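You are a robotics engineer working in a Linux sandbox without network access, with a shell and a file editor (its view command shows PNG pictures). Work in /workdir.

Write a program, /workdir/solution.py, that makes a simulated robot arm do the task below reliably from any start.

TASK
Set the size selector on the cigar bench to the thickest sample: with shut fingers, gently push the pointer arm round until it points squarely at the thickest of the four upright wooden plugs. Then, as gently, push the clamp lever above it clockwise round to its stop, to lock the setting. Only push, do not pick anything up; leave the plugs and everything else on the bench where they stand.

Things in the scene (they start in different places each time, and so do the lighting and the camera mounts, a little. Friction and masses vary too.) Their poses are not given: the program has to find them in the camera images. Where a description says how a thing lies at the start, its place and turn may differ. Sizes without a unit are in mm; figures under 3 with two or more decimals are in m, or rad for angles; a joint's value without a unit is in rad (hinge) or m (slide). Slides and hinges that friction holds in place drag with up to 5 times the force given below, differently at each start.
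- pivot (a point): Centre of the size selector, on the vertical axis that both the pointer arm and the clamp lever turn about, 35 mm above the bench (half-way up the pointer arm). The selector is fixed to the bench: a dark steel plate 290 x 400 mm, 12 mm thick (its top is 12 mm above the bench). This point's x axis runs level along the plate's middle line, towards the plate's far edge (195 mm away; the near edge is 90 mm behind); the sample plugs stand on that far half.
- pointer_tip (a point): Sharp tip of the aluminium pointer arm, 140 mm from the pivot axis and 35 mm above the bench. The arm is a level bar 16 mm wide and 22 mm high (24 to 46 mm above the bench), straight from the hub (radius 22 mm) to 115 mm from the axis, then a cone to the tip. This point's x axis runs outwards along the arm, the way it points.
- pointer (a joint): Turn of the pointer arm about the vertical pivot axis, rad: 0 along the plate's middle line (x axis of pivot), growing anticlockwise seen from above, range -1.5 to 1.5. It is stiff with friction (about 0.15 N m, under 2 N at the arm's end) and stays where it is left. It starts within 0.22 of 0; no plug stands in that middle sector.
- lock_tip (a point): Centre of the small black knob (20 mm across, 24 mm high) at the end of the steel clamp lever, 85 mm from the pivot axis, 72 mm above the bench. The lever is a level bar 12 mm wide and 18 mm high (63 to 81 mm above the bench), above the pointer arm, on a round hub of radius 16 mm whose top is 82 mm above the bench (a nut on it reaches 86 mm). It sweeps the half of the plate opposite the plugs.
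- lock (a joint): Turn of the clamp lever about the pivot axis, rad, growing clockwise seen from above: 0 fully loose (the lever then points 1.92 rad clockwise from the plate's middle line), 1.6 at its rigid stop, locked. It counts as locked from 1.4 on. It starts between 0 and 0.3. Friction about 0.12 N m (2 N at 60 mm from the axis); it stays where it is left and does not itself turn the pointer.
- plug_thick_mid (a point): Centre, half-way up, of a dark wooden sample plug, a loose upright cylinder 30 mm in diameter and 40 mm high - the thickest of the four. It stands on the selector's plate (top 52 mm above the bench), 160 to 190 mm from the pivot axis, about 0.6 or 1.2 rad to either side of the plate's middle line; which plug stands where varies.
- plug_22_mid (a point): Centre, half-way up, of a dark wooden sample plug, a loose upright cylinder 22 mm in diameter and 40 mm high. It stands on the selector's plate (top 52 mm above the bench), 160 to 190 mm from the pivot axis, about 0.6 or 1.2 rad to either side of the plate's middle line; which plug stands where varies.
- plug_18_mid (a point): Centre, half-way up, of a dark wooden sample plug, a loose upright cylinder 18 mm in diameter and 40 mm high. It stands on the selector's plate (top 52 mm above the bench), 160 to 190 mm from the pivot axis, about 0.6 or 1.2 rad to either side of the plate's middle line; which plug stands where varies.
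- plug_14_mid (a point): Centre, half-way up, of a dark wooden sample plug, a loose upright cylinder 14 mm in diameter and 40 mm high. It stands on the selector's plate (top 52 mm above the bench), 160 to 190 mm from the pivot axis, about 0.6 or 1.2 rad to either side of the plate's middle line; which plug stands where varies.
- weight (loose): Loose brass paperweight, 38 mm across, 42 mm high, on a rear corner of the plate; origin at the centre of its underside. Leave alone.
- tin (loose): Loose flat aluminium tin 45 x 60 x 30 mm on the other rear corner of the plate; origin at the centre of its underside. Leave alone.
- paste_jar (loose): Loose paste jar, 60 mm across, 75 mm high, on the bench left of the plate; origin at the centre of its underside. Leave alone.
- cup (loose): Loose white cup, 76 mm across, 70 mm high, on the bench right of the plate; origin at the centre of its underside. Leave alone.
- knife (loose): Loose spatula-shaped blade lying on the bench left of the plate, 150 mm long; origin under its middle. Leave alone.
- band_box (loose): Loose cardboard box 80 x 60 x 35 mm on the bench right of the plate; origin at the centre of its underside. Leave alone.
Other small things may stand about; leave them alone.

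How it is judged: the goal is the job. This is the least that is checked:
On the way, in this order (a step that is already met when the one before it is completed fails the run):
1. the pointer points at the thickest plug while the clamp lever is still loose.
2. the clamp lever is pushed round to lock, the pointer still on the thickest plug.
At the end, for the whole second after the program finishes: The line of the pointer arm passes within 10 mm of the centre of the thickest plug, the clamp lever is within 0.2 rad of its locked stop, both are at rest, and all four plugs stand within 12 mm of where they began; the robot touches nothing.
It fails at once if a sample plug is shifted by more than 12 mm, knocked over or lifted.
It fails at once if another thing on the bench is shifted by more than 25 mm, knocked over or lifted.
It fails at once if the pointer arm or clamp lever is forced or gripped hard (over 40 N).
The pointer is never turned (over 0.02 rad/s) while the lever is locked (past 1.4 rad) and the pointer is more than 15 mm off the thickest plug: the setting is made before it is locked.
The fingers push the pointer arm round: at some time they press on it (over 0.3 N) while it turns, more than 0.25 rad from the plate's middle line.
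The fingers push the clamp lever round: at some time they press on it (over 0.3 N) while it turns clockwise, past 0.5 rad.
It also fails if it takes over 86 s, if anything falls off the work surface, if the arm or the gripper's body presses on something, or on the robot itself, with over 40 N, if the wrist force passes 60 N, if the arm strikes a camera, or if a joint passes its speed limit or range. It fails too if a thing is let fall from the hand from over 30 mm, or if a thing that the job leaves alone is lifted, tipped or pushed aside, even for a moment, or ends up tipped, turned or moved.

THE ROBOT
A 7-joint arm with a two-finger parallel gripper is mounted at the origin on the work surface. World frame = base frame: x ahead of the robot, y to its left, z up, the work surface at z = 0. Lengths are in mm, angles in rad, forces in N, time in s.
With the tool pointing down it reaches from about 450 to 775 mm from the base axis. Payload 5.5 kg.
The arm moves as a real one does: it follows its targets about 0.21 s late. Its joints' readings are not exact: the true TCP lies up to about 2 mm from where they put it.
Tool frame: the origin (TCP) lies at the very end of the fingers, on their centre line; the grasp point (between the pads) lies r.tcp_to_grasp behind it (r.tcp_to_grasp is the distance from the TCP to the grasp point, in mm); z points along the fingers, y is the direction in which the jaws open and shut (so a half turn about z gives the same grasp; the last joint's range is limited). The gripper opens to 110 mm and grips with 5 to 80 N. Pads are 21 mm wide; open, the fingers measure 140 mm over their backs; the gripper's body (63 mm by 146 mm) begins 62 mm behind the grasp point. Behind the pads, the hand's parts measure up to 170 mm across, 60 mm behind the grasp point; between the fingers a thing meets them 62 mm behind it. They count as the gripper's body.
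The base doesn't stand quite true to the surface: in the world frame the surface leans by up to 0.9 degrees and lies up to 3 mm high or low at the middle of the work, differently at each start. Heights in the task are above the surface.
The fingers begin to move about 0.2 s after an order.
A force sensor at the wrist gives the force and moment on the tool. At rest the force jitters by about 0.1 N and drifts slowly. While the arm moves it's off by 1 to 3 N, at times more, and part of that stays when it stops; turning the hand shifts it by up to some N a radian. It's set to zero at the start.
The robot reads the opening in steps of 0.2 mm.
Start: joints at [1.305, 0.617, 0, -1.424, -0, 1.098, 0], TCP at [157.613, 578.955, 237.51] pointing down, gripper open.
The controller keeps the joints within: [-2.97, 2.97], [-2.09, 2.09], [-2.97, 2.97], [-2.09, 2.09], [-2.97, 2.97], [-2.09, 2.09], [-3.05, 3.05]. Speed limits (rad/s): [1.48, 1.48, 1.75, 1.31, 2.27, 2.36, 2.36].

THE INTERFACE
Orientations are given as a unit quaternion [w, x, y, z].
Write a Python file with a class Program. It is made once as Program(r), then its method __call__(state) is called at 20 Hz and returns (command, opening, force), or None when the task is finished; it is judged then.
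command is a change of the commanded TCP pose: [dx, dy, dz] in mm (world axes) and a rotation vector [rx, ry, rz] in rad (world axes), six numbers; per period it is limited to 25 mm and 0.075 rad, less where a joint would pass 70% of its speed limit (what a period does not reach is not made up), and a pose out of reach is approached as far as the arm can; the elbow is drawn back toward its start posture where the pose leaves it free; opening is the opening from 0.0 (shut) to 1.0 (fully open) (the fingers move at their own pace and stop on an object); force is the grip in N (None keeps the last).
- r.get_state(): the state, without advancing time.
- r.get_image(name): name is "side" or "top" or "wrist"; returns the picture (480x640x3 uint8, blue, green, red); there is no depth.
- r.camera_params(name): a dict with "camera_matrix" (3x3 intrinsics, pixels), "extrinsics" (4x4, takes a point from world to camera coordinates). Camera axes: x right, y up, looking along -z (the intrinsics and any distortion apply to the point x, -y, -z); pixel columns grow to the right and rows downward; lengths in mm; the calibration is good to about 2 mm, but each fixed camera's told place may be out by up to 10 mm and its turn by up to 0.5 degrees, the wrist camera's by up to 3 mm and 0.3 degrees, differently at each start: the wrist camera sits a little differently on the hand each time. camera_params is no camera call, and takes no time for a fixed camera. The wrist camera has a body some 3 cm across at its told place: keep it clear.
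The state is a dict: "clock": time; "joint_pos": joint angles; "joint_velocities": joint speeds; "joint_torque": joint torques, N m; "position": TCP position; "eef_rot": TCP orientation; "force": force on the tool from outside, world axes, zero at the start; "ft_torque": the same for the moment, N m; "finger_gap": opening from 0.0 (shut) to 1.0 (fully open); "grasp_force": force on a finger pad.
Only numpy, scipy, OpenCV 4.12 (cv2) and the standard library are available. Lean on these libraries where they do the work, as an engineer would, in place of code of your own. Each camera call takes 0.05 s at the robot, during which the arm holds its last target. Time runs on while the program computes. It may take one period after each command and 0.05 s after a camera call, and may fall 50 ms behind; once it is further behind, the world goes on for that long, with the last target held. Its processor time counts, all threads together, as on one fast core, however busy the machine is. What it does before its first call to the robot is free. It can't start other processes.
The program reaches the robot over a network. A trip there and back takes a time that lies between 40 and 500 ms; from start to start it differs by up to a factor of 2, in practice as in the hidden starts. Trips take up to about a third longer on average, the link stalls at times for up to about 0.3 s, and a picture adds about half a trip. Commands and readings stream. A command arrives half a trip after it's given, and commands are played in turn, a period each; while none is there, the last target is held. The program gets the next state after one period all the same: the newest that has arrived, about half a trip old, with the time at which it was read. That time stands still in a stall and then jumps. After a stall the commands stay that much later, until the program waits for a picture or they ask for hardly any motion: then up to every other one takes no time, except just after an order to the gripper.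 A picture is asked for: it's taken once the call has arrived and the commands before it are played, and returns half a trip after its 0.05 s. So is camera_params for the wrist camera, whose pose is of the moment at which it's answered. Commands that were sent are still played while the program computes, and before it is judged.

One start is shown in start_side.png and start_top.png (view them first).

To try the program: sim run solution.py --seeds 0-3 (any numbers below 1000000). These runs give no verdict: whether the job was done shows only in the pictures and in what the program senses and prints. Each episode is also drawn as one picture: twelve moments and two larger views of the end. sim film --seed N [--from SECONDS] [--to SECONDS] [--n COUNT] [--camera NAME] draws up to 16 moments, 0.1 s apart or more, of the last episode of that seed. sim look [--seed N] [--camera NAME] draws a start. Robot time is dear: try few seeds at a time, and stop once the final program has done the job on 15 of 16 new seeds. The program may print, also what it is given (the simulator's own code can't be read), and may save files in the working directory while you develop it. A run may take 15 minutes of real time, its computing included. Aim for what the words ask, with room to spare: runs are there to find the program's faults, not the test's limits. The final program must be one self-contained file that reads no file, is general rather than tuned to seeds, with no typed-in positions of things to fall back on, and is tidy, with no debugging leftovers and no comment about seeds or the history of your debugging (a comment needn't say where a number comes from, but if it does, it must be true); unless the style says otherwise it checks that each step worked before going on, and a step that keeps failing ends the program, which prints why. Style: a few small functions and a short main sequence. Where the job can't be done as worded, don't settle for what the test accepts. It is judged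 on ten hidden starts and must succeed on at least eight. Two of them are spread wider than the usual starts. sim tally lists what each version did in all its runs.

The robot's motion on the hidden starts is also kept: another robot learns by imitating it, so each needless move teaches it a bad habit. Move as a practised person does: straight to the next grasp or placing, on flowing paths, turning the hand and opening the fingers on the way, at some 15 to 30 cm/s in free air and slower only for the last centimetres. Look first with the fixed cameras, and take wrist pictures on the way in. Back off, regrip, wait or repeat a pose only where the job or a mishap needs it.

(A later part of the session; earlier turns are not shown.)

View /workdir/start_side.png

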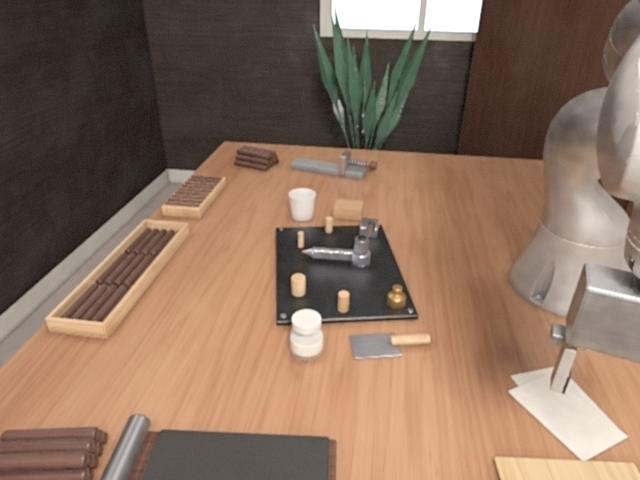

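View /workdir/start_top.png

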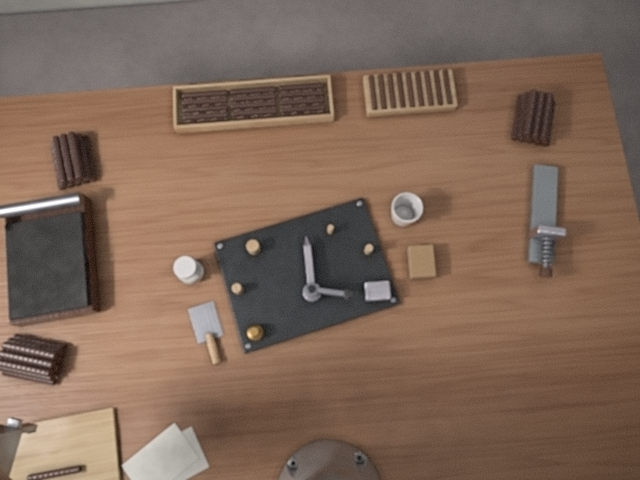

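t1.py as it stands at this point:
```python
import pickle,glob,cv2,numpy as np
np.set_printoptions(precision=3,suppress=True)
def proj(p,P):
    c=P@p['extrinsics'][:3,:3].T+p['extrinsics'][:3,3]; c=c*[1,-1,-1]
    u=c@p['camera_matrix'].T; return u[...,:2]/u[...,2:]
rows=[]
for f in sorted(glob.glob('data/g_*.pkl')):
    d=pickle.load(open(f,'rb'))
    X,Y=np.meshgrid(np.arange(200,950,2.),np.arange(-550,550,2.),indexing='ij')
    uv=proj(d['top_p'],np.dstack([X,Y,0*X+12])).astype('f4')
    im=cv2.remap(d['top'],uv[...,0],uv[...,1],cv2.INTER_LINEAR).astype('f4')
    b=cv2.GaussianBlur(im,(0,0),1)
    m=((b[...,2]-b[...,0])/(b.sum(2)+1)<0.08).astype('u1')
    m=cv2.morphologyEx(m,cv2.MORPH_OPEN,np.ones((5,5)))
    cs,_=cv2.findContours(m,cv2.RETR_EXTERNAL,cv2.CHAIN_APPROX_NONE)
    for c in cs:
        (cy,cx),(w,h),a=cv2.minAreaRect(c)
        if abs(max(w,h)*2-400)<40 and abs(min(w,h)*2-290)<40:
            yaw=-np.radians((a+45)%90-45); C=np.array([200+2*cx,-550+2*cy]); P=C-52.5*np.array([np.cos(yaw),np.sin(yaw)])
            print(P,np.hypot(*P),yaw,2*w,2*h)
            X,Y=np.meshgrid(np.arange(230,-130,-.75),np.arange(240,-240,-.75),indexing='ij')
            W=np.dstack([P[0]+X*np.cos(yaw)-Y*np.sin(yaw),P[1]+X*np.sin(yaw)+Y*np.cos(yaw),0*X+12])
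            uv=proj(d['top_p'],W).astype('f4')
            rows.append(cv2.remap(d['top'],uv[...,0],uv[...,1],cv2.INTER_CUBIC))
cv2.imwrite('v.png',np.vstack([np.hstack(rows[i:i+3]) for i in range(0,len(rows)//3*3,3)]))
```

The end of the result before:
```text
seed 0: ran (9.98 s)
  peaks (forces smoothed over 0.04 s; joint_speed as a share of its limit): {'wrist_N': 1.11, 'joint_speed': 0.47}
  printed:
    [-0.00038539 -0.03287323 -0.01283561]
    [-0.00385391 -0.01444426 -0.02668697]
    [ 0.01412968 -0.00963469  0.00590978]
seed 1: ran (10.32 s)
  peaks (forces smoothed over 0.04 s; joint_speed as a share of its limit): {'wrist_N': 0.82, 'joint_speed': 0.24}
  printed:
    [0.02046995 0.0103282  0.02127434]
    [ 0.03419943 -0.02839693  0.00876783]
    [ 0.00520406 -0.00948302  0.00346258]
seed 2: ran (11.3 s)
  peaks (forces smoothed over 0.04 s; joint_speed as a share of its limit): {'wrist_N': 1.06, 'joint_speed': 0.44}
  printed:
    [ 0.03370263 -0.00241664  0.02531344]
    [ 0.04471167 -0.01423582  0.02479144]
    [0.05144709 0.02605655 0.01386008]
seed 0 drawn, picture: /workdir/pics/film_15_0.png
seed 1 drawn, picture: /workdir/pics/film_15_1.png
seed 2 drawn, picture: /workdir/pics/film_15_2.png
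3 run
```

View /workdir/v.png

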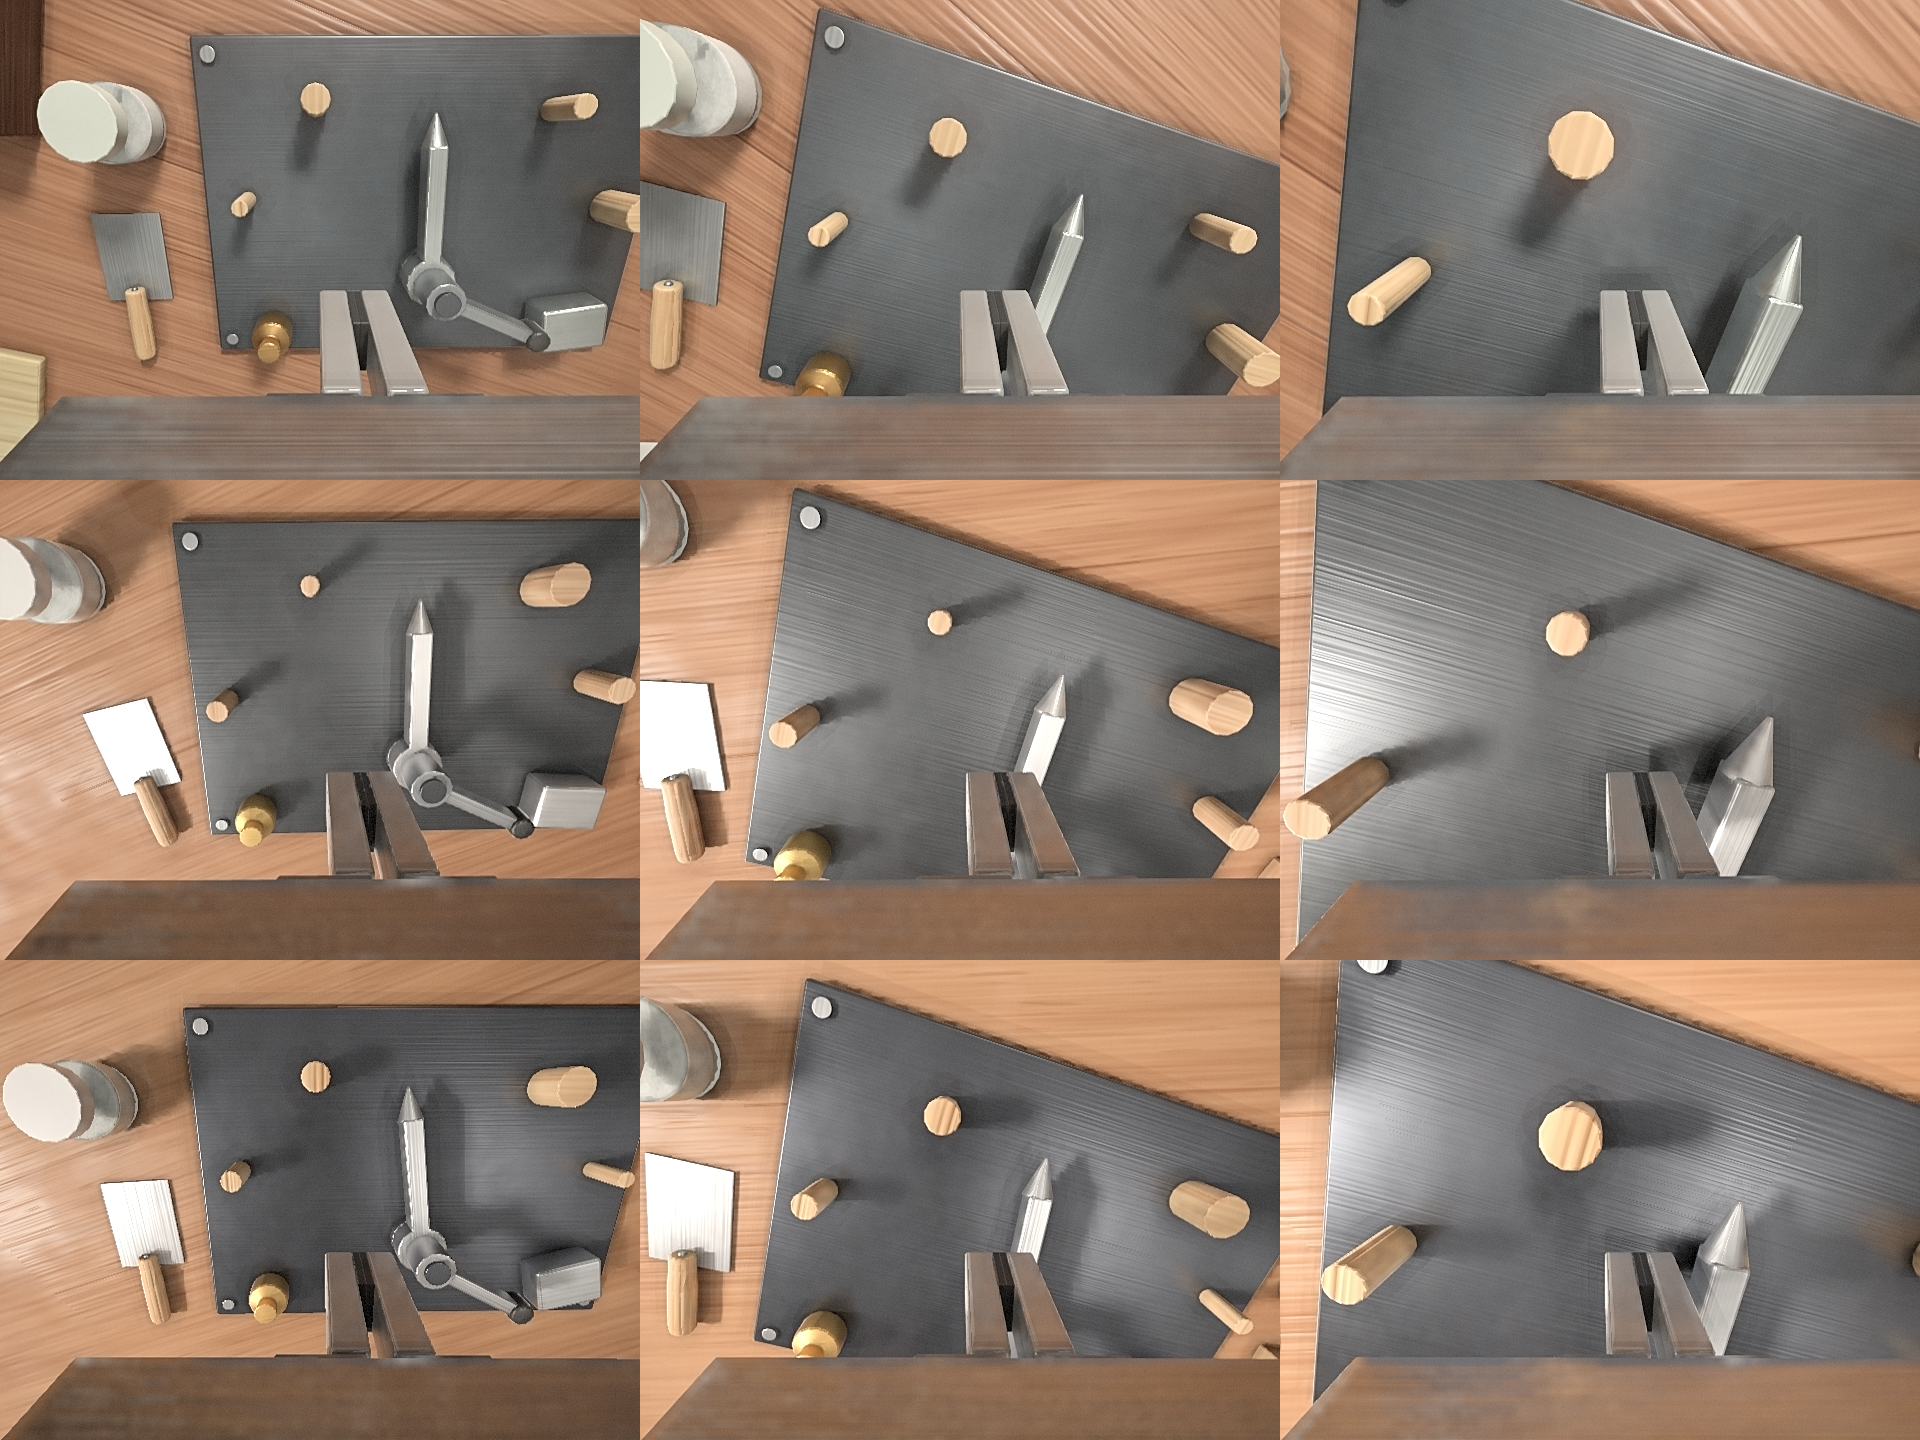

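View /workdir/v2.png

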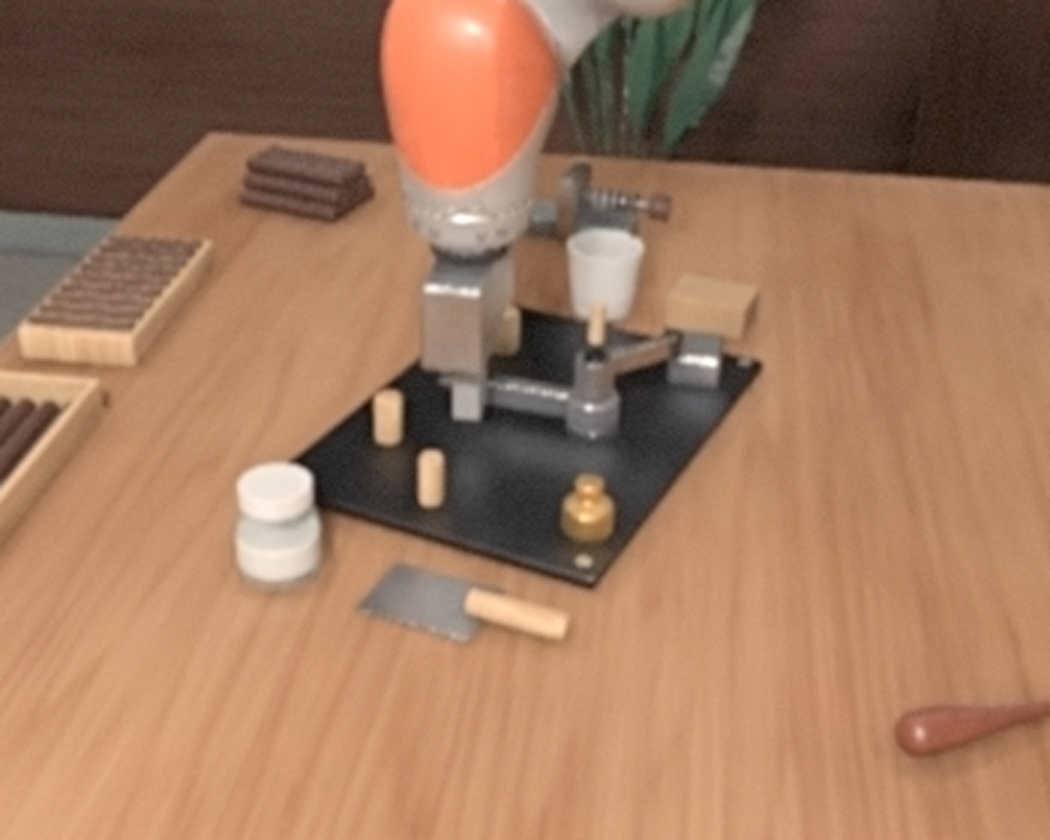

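```bash
cd /workdir; python3 -c "
import pickle,glob,cv2,numpy as np
rows=[]
for f in sorted(glob.glob('data/h_*.pkl')):
    d=pickle.load(open(f,'rb')); rows.append(np.hstack([cv2.resize(d['w'][0][0][230:400,300:570],None,fx=3.5,fy=3.5,interpolation=cv2.INTER_CUBIC),cv2.resize(d['w'][2][0][230:400,300:570],None,fx=3.5,fy=3.5,interpolation=cv2.INTER_CUBIC)]))
cv2.imwrite('v.png',np.vstack(rows))
for s in d['log'][::3]: print(s['clock'],s['position'].round(1),s['force'].round(2),round(s['finger_gap'],3))
"
```

View /workdir/v.png

```text
0.0 [157.6 579.  237.5] [0. 0. 0.] 0.999
0.4583 [157.6 579.  237.5] [ 0.01  0.02 -0.03] 0.999
0.6083 [157.6 579.  237.5] [-0.03 -0.05 -0.1 ] 0.999
0.725 [157.8 578.7 237.5] [-0.33  0.23  0.16] 0.999
0.9167 [161.2 573.6 237. ] [-0.28 -0.07  0.08] 0.619
1.05 [167.4 564.1 236.2] [-0.52  0.24  0.31] 0.13
1.1833 [177.8 548.6 234.8] [-1.83 -0.39 -0.64] 0.008
1.3583 [197.1 519.7 232.2] [-1.5  -0.04 -2.11] 0.004
1.5083 [218.1 488.3 229.4] [ 0.11  0.23 -1.47] 0.004
1.6583 [242.5 451.7 226.1] [-1.49 -0.49 -0.66] 0.004
1.8167 [271.1 408.7 222.2] [ 0.32  1.09 -1.14] 0.004
1.95 [296.9 369.7 218.7] [-3.21 -0.18  0.03] 0.004
2.1 [327.2 323.8 214.6] [ 0.1  -0.21 -1.08] 0.004
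2.2583 [359.8 274.  210. ] [-1.15 -0.6   0.19] 0.004
2.4083 [390.9 226.5 205.7] [-2.55  1.24  0.13] 0.004
2.525 [414.8 190.  202.5] [-1.53 -2.11  1.1 ] 0.004
2.7 [449.5 136.7 197.8] [-2.16 -1.51 -0.79] 0.004
2.8667 [480.4  89.1 193.6] [-2.4  -0.61  0.2 ] 0.004
3.0 [503.   54.  190.5] [-1.05 -1.94  0.46] 0.004
3.1667 [528.   15.1 187. ] [-0.89 -1.62  0.29] 0.004
3.3083 [545.8 -12.7 184.5] [-0.96 -3.06  0.42] 0.004
3.4583 [560.4 -35.9 182.4] [-1.93 -1.    0.3 ] 0.004
3.6167 [570.7 -52.1 180.9] [-2.4  -2.54  0.1 ] 0.004
3.7667 [575.1 -59.2 180.2] [-2.6  -0.72 -0.01] 0.004
3.9 [576.3 -61.2 180. ] [-2.29 -0.69  0.28] 0.004
4.85 [576.9 -62.  180. ] [-2.09 -0.73  0.12] 0.004
4.9667 [576.9 -62.  180. ] [-2.09 -0.75  0.23] 0.004
5.1417 [577.  -62.2 179.8] [-2.47 -0.83  0.45] 0.004
5.2917 [578.2 -63.8 176.9] [-2.7 -0.  -0. ] 0.004
5.4333 [581.1 -67.8 170. ] [-2.72  0.06  0.68] 0.004
5.5667 [585.1 -73.4 160.5] [-3.21  0.32  0.56] 0.004
5.7333 [590.8 -81.6 146.5] [-1.26 -1.78  0.25] 0.004
5.9 [596.3 -89.3 133.4] [-1.24 -2.24 -0.07] 0.004
6.0417 [599.5 -94.  125.3] [-2.19 -0.49  0.  ] 0.004
6.1833 [601.1 -96.2 121.6] [-1.81 -0.66 -0.14] 0.004
7.0833 [601.8 -97.1 120. ] [-1.87 -0.97  0.04] 0.004
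7.25 [601.8 -97.1 120. ] [-1.89 -1.08 -0.05] 0.004
7.3917 [601.8 -97.1 120. ] [-1.94 -1.04  0.19] 0.004
7.5417 [601.9 -97.  118.4] [-1.9  -0.91  0.58] 0.004
7.6917 [601.9 -97.1 111.7] [-1.9  -1.11  0.44] 0.004
7.8417 [602.  -97.1  98.3] [-2.91 -2.59 -0.22] 0.004
7.9833 [602.  -97.1  81.4] [-2.45 -0.51  0.96] 0.004
8.1417 [602.  -97.1  61.5] [-1.88 -1.02  0.58] 0.004
8.2667 [601.9 -97.1  47.6] [-2.21 -0.81 -1.  ] 0.004
8.4417 [601.8 -97.   35. ] [-1.14 -1.67 -0.86] 0.004
8.5917 [601.8 -97.   31.3] [-1.59 -1.12 -0.83] 0.004
```

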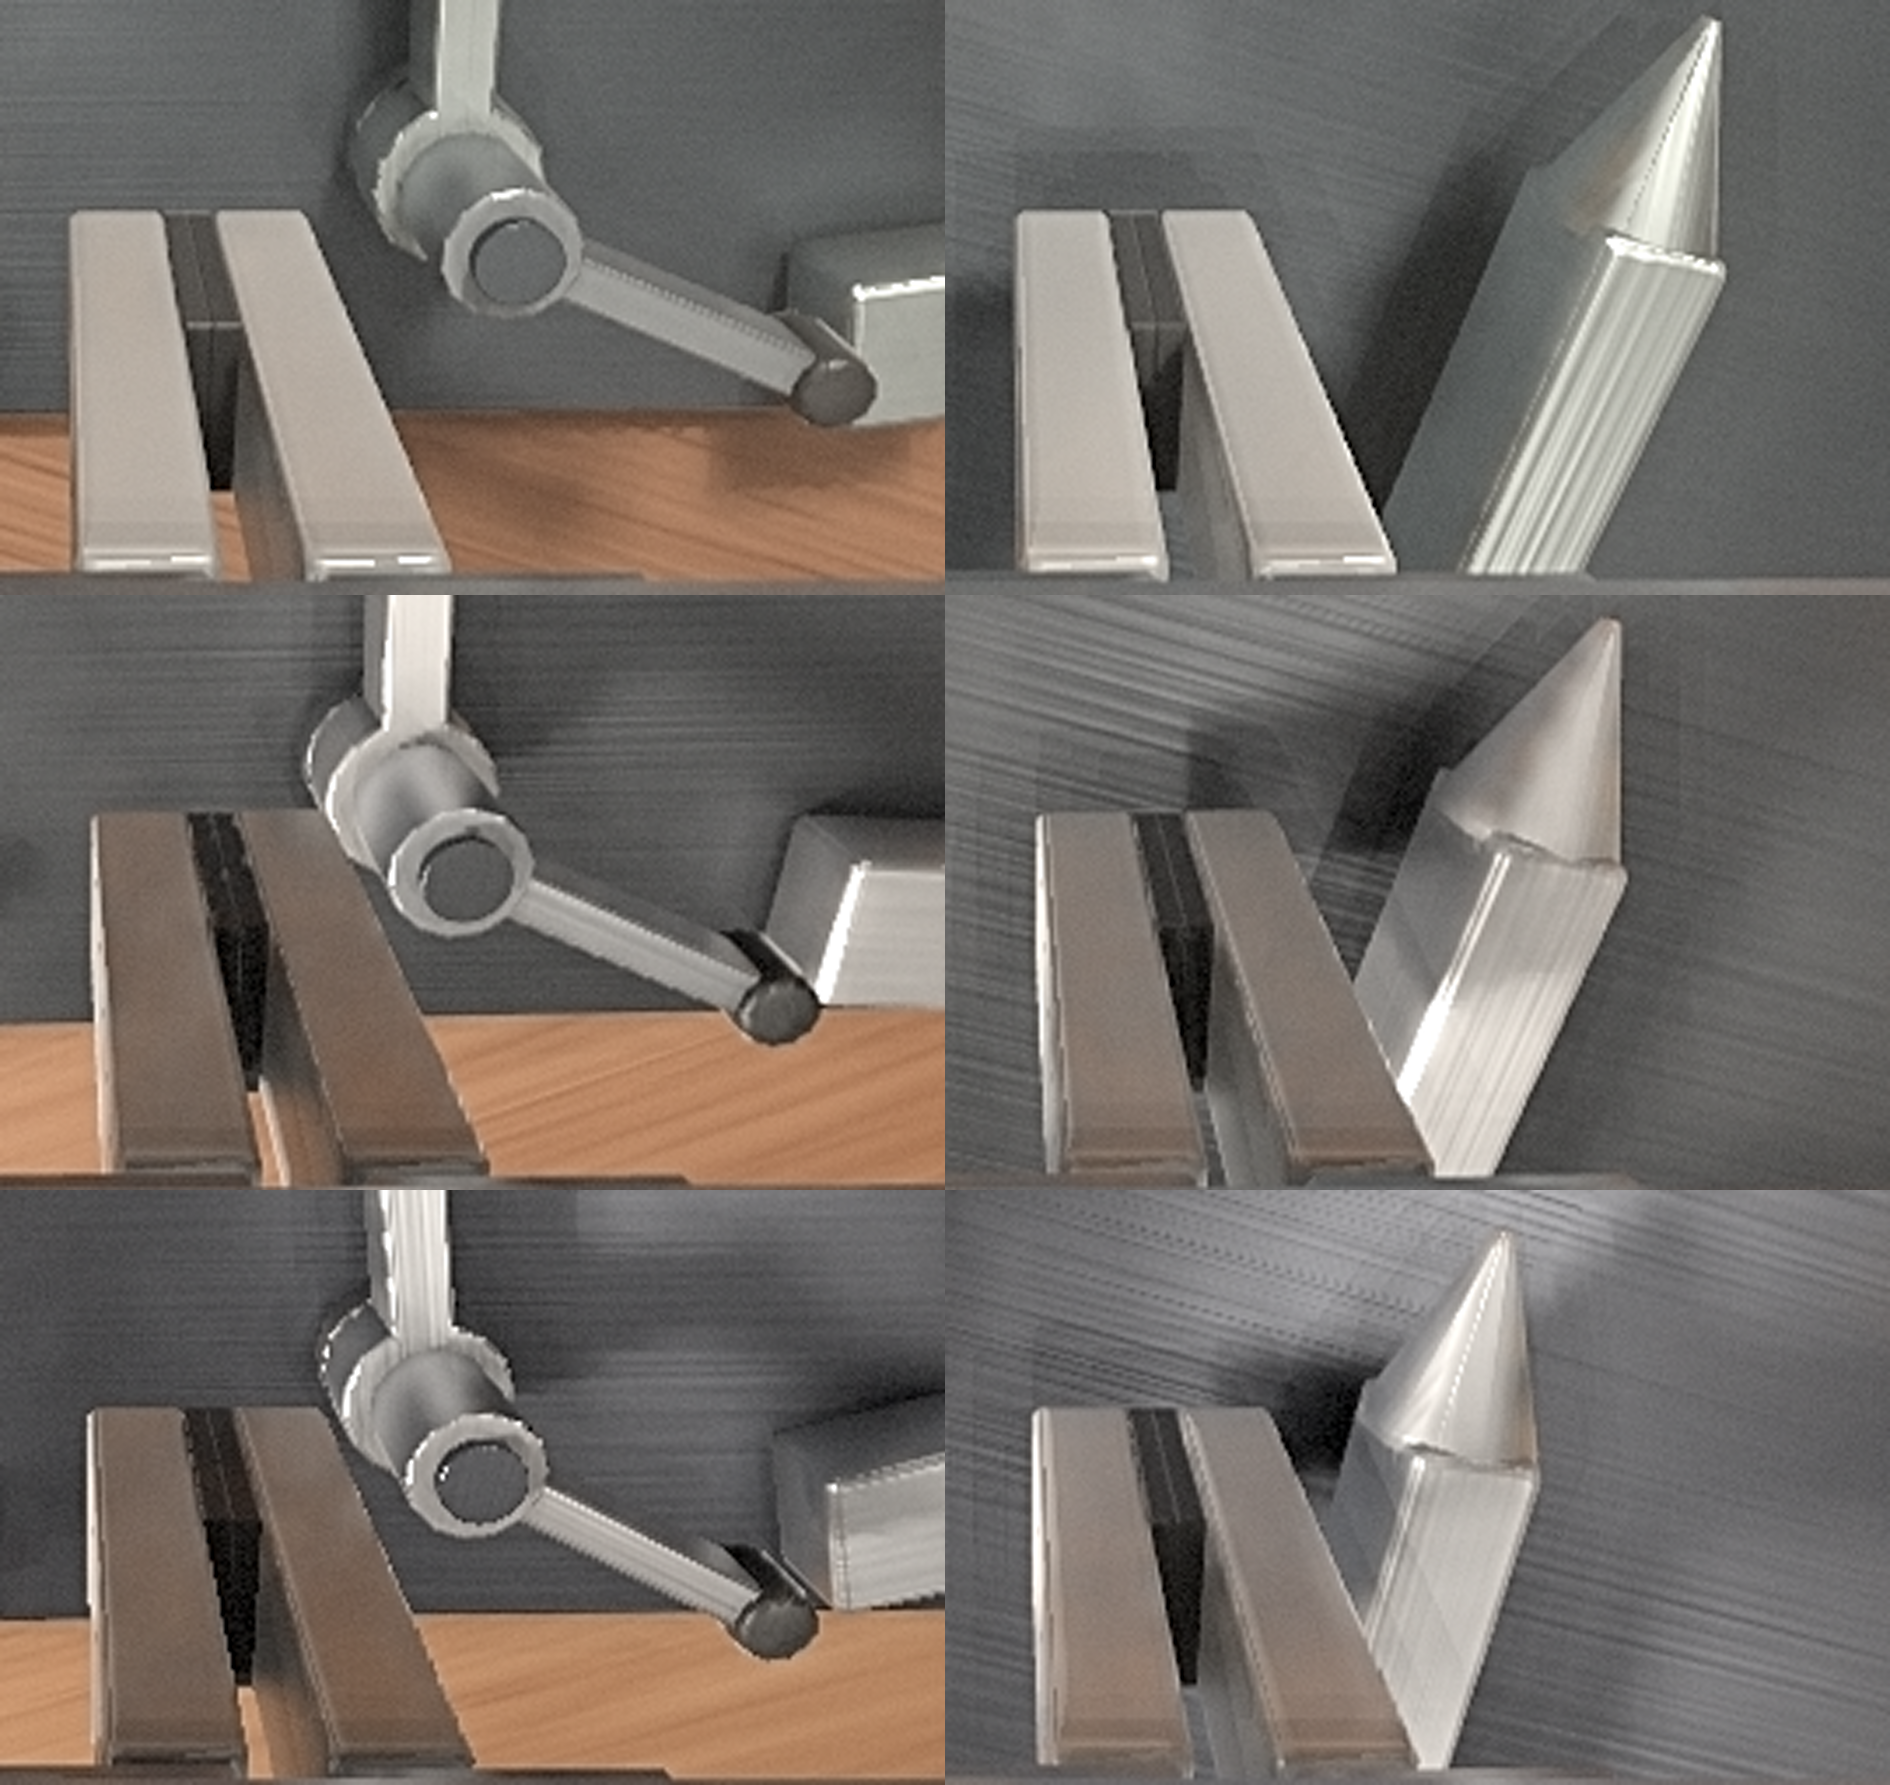

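```bash
cd /workdir; cat > solution.py <<'E'
"""Point the size selector at the thickest plug, then push its clamp lever to the stop.

Lengths are in mm, angles in rad. The plate frame has its origin on the bench under the
pivot, x along the plate's middle line and z up. A hand pose is (x, y, z, heading) in the
world frame; the heading is the side of the hand on which the wrist camera sits.
"""
import cv2
import numpy as np
from scipy.ndimage import convolve1d
from scipy.optimize import least_squares
from scipy.spatial.transform import Rotation

# The selector
PLATE_FAR, PLATE_NEAR, PLATE_SIDE, PLATE_TOP = 195.0, 90.0, 200.0, 12.0
PLUG_TOP, THICKEST = 52.0, 30.0
PLUG_BEARINGS = (-1.2, -0.6, 0.6, 1.2)
POINTER_HALF_WIDTH, LEVER_HALF_WIDTH = 8.0, 6.0
LEVER_LOOSE, LEVER_STOP = -1.92, -3.52

# The robot
PERIOD = 0.05
FINGERS_HALF_WIDTH, FINGERS_HALF_DEPTH, PAD_THICKNESS = 15.0, 10.5, 4.0
HAND_LENGTH, MIN_WRIST_REACH = 284.0, 432.0
GRIP, FORCE_LIMIT = 40.0, 28.0

# The motion: where the fingertips meet each bar, speeds in mm/s, hand turn in rad/s
POINTER_RADIUS, POINTER_HEIGHT = 98.0, 30.0
LEVER_RADIUS, LEVER_HEIGHT = 64.0, 67.0
LOOK_HEIGHT = 170.0
FAST, BRISK, PUSH, TOUCH, CREEP, TURN_RATE = 280.0, 170.0, 70.0, 35.0, 3.0, 1.0
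TRIES = 3


class Failure(Exception):
    """A step did not work and the job cannot go on."""


# ---------------------------------------------------------------- geometry

def frame(position, rotation):
    matrix = np.eye(4)
    matrix[:3, :3], matrix[:3, 3] = rotation.as_matrix(), position
    return matrix


def apply(matrix, points):
    return np.asarray(points) @ matrix[:3, :3].T + matrix[:3, 3]


def xyz(x, y, z):
    return np.stack(np.broadcast_arrays(x, y, z), axis=-1).astype(float)


def yaw_of(matrix):
    return np.arctan2(matrix[1, 0], matrix[0, 0])


def tool_frame(state):
    return frame(state["position"], Rotation.from_quat(np.roll(state["eef_rot"], -1)))


# ---------------------------------------------------------------- vision

class View:
    """A picture, and the camera's pose in the frame in which points are given."""

    def __init__(self, image, intrinsics, camera, hand_in_view=False):
        self.image, self.intrinsics, self.camera = image, intrinsics, camera
        self.hand_in_view = hand_in_view

    def within(self, local):
        """The same picture, for points given in the frame `local`."""
        return View(self.image, self.intrinsics, np.linalg.inv(local) @ self.camera, self.hand_in_view)

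    def project(self, points):
        rays = apply(np.linalg.inv(self.camera), points) * [1, -1, -1] @ self.intrinsics.T
        return rays[..., :2] / rays[..., 2:]

    def shows(self, pixels):
        """Which pixels lie in the picture and clear of the fingers and the gripper's body."""
        u, v = pixels[..., 0], pixels[..., 1]
        inside = (u > 2) & (u < 637) & (v > 2) & (v < 477)
        hand = (v > 385) | ((v > 278) & (u > 305) & (u < 450))
        return inside & ~(hand & self.hand_in_view)

    def colour(self, pixels):
        grid = pixels.reshape(-1, pixels.shape[-2], 2).astype(np.float32)
        values = cv2.remap(self.image, grid, None, cv2.INTER_LINEAR, borderMode=cv2.BORDER_REPLICATE)
        return values.reshape(*pixels.shape[:-1], 3)

    def warmth(self, pixels):
        """High on wood and near zero on metal, in light and in shade."""
        colour = self.colour(pixels)
        return (colour[..., 2] - colour[..., 0]) / (colour.sum(-1) + 30)


def take_picture(robot, name):
    return cv2.GaussianBlur(robot.get_image(name).astype(np.float32), (0, 0), 0.8)


def edge_score(view, edges):
    """How strongly the picture shows each set of straight edges, shaped (set, edge, end, xyz)."""
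    ends = view.project(edges)
    start, along = ends[..., :1, :], ends[..., 1:, :] - ends[..., :1, :]
    pixels = start + np.linspace(0, 1, 12)[:, None] * along
    across = along[..., ::-1] * [1, -1] / np.linalg.norm(along, axis=-1, keepdims=True)
    step = (view.colour(pixels + across) - view.colour(pixels - across)).mean(-2)
    return np.sqrt(np.linalg.norm(step, axis=-1)).mean(-1)


def camera_offset(view):
    """Error of the wrist camera's told place, from the shut fingers; `view` is in the tool frame."""
    x, outer, inner = -FINGERS_HALF_DEPTH, FINGERS_HALF_WIDTH, PAD_THICKNESS
    edges = [[(x, y, -3), (x, y, -24)] for y in (-outer, -inner, inner, outer)]
    edges += [[(x, y, -24), (x, y, -50)] for y in (-outer, outer)]
    edges += [[(x, s * (inner + 1), 0), (x, s * (outer - 1), 0)] for s in (-1, 1)]
    sight = np.array([x, 0, 0]) - view.camera[:3, 3]
    upward = np.array([sight[2], 0, -sight[0]]) / np.hypot(sight[0], sight[2])
    steps = np.arange(-4.5, 4.6, 0.25)
    shifts = (steps[:, None, None] * upward + xyz(0, steps, 0)).reshape(-1, 3)
    return shifts[np.argmax(edge_score(view, np.array(edges) - shifts[:, None, None]))]


def find_plate(view):
    """Rough plate frame: the plate-sized rectangle that is metal inside and wood outside."""
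    cell, middle = 5.0, np.array([550.0, 0.0, 0.0])
    axis = np.arange(-120, 121) * cell
    grid = xyz(axis[:, None], axis, PLATE_TOP)
    wood = np.clip(view.warmth(view.project(grid + middle)), 0, 0.2)
    size = np.array([2 * PLATE_SIDE, PLATE_FAR + PLATE_NEAR]) // (2 * cell) * 2 + 1
    candidates = []
    for yaw in np.arange(-1.2, 1.21, 0.05):
        turn = cv2.getRotationMatrix2D((120, 120), -np.degrees(yaw), 1)
        turned = cv2.warpAffine(wood, turn, wood.shape)
        inner, plate, outer = (cv2.boxFilter(turned, -1, (int(size[0]) + k, int(size[1]) + k), normalize=False)
                               for k in (-8, 0, 8))
        contrast = (outer - plate) - 1.5 * (plate - inner) - 0.2 * inner
        _, score, _, (column, row) = cv2.minMaxLoc(contrast)
        candidates.append((score, yaw, axis[row] - (PLATE_FAR - PLATE_NEAR) / 2, axis[column]))
    _, yaw, x, y = max(candidates)
    rotation = Rotation.from_euler("z", yaw)
    return frame(middle + rotation.apply([x, y, 0]), rotation)


def plate_rim(view, reach):
    """Points where metal turns to wood within `reach` of the plate's rim; `view` is in the plate frame."""
    xs, ys = np.linspace(-PLATE_NEAR + 15, PLATE_FAR - 15, 30), np.linspace(-185, 185, 30)
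    rim = np.vstack([xyz(PLATE_FAR, ys, PLATE_TOP), xyz(-PLATE_NEAR, ys, PLATE_TOP),
                     xyz(xs, PLATE_SIDE, PLATE_TOP), xyz(xs, -PLATE_SIDE, PLATE_TOP)])
    outward = np.repeat([[1, 0, 0], [-1, 0, 0], [0, 1, 0], [0, -1, 0]], 30, axis=0)
    points = rim[:, None] + np.arange(-reach, reach, 0.5)[:, None] * outward[:, None]
    pixels = view.project(points)
    rise = convolve1d(view.warmth(pixels), [1, 1, 1, 1, 0, -1, -1, -1, -1], mode="nearest") / 4
    rise *= view.shows(pixels)
    seen = rise.max(1) > 0.04
    return points[np.arange(len(rim)), rise.argmax(1)][seen], rim[seen], outward[seen]


def fit_plate(view, plate):
    """Refine the plate frame so that its rim lies on the rim in the picture."""
    def moved(change):
        return frame(change[:3], Rotation.from_rotvec(change[3:] / 100))

    for reach, loss in ((35, "soft_l1"), (10, "cauchy"), (6, "cauchy")):
        local = view.within(plate)
        found, rim, outward = plate_rim(local, reach)
        if len(found) < 40:
            raise Failure("the plate's rim cannot be seen")

        def misfit(change):
            back = np.linalg.inv(moved(change))
            eye = apply(back, local.camera[:3, 3])
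            rays = apply(back, found) - eye
            hits = eye + rays * (PLATE_TOP - eye[2]) / rays[:, 2:]
            pose = plate @ moved(change)
            lies_on_bench = [0.1 * pose[2, 3], 50 * pose[2, 0], 50 * pose[2, 1]]
            return np.r_[((hits - rim) * outward).sum(1), lies_on_bench]

        fit = least_squares(misfit, np.zeros(6), loss=loss, max_nfev=12, xtol=1e-3)
        plate = plate @ moved(fit.x)
    if np.median(np.abs(fit.fun)) > 3:
        raise Failure("the plate's rim does not match the picture")
    return plate


def plug_score(view, plugs):
    """Wood-to-metal contrast round the outline of each upright cylinder (x, y, diameter)."""
    turn = np.linspace(0, 2 * np.pi, 24, endpoint=False)
    outward = xyz(np.cos(turn), np.sin(turn), 0)
    centres = xyz(plugs[:, 0], plugs[:, 1], 0)[:, None]
    far_side = ((centres - view.camera[:3, 3]) * outward).sum(-1) > -plugs[:, 2:] / 2
    outline = centres + outward * plugs[:, 2:, None] / 2 + xyz(0, 0, np.where(far_side, PLUG_TOP, PLATE_TOP))
    band = 1.5 * view.camera[2, 3] / view.intrinsics[0, 0] * outward
    step = view.warmth(view.project(outline - band)) - view.warmth(view.project(outline + band))
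    return step.mean(-1)


def fit_plug(view, guesses):
    """Best (x, y, diameter) among the guesses, refined, and its contrast."""
    offsets = np.mgrid[-2:3, -2:3, -2:3].reshape(3, -1).T
    for step in (1.5, 0.6, 0.25):
        guesses = guesses[np.argmax(plug_score(view, guesses))] + step * offsets
    scores = plug_score(view, guesses)
    return guesses[np.argmax(scores)], scores.max()


def find_thickest(view):
    """Measure the plug at each of the four places; return the thickest as (x, y, diameter)."""
    radius, spread, diameter = np.mgrid[154:197:3.5, -0.16:0.17:0.02, 15:31:7].reshape(3, -1)
    plugs = []
    for bearing in PLUG_BEARINGS:
        guesses = xyz(radius * np.cos(bearing + spread), radius * np.sin(bearing + spread), diameter)
        plug, contrast = fit_plug(view, guesses)
        if contrast > 0.03:
            plugs.append(plug)
    if not plugs:
        raise Failure("no plug can be seen")
    return max(plugs, key=lambda plug: plug[2])


def bar_edges(view, angles, half_width, bottom, top, span):
    """Long edges of a bar at each angle about the pivot: both top ones and the nearer bottom one."""
    eye = view.camera[:3, 3]
    beside = eye[1] * np.cos(angles) - eye[0] * np.sin(angles)
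    near = np.sign(beside) * half_width
    low = np.where(np.abs(beside) > half_width, bottom, top)
    return np.stack([xyz(span, np.full_like(near, -half_width)[:, None], top),
                     xyz(span, np.full_like(near, half_width)[:, None], top),
                     xyz(span, near[:, None], low[:, None])], axis=1)


def best_angle(view, angles, edges, name):
    """The angle about the pivot at which the edges match the picture best."""
    cos, sin = np.cos(angles)[:, None, None], np.sin(angles)[:, None, None]
    x, y, z = np.moveaxis(edges, -1, 0)
    scores = edge_score(view, xyz(x * cos - y * sin, x * sin + y * cos, z))
    if scores.max() < 1.5 * np.median(scores):
        raise Failure(f"the {name} cannot be seen")
    return angles[np.argmax(scores)]


def pointer_angle(view, expected, spread):
    angles = expected + np.arange(-spread, spread, 0.002)
    bar = bar_edges(view, angles, POINTER_HALF_WIDTH, 24, 46, [90, 113])
    cone = np.array([[(118, s * 7.3, 35), (138, s * 1.3, 35)] for s in (-1, 1)])
    return best_angle(view, angles, np.hstack([bar, np.tile(cone, (len(angles), 1, 1, 1))]), "pointer")


def lever_angle(view):
    angles = np.arange(LEVER_STOP - 0.15, LEVER_LOOSE + 0.15, 0.004)
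    edges = [bar_edges(view, angles, LEVER_HALF_WIDTH, 63, 81, span) for span in ([22, 45], [45, 68])]
    return best_angle(view, angles, np.hstack(edges), "clamp lever")
E
cat > t2.py <<'E'
import pickle,glob,time,sys
from solution import *
import solution as S
np.set_printoptions(precision=2,suppress=True,linewidth=150)
def mk(im,p,h=False): return View(cv2.GaussianBlur(im.astype('f4'),(0,0),.8),p['camera_matrix'],np.linalg.inv(p['extrinsics']),h)
def pp(T): return np.r_[T[:3,3],np.degrees(Rotation.from_matrix(T[:3,:3]).as_euler('xyz'))]
def draw(im,v,P,c=(0,255,0),k=1):
    cv2.polylines(im,[np.round(((v.project(P)+.5)*k-.5)*16).astype('i4')],False,c,1,cv2.LINE_AA,4)
def circ(x,y,z,r):
    t=np.linspace(0,6.29,40); return xyz(x+r*np.cos(t),y+r*np.sin(t),z)
def overlay(im,v,plug=None,a=None,l=None,k=2):
    im=cv2.resize(im,None,fx=k,fy=k,interpolation=cv2.INTER_CUBIC)
    draw(im,v,np.array([[PLATE_FAR,200,12],[PLATE_FAR,-200,12],[-PLATE_NEAR,-200,12],[-PLATE_NEAR,200,12],[PLATE_FAR,200,12.]]),k=k)
    draw(im,v,circ(0,0,82,16),k=k)
    if plug is not None:
        for z in(12,52): draw(im,v,circ(plug[0],plug[1],z,plug[2]/2),(255,0,0),k)
    if a is not None: draw(im,v,Rotation.from_euler('z',a).apply([[22,8,46],[115,8,46],[140,0,35],[115,-8,46],[22,-8,46]]),(0,0,255),k)
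    if l is not None: draw(im,v,Rotation.from_euler('z',l).apply([[16,6,81],[75,6,81],[75,-6,81],[16,-6,81]]),(0,0,255),k)
    return im
if __name__=='__main__':
  for f in sorted(glob.glob('data/g_*.pkl')):
    d=pickle.load(open(f,'rb')); v=mk(d['top'],d['top_p']); t=time.time()
    P0=find_plate(v);t1=time.time();P=fit_plate(v,P0);t2=time.time();pl=find_thickest(v.within(P));t3=time.time()
    print(pp(P0),pp(P),pl,np.diff([t,t1,t2,t3]))
  rows=[]
  for f in sorted(glob.glob('data/h_*.pkl')):
    d=pickle.load(open(f,'rb')); v=mk(d['top'],d['top_p']);P=fit_plate(v,find_plate(v));print('top',pp(P))
    r=[]
    for i,(im,p,st,_,_) in enumerate(d['w']):
        v=mk(im,p,True);T=tool_frame(st); off=camera_offset(v.within(T)); 
        if i==0: o=off
        v.camera[:3,3]+=T[:3,:3]@o
        if i==0:
            P=fit_plate(v,P); f_,rim,out=plate_rim(v.within(P),6); e=((f_-rim)*out).sum(1)
            for k in ([1,0,0],[-1,0,0],[0,1,0],[0,-1,0]): print(e[(out==k).all(1)])
        pl=find_thickest(v.within(P)); a=pointer_angle(v.within(P),0,.4)
        print(off,pp(P),pl,a)
        if i!=1:r.append(overlay(im,v.within(P),pl,a,lever_angle(v.within(P)) if i==0 else None,k=1.5))
    rows.append(np.hstack(r))
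  cv2.imwrite('v.png',np.vstack(rows))
E
python3 t2.py
```

View /workdir/v.png

```text
Traceback (most recent call last):
  File "/workdir/t2.py", line 23, in <module>
    P0=find_plate(v);t1=time.time();P=fit_plate(v,P0);t2=time.time();pl=find_thickest(v.within(P));t3=time.time()
                                      ~~~~~~~~~^^^^^^
  File "/workdir/solution.py", line 168, in fit_plate
    raise Failure("the plate's rim cannot be seen")
solution.Failure: the plate's rim cannot be seen
```

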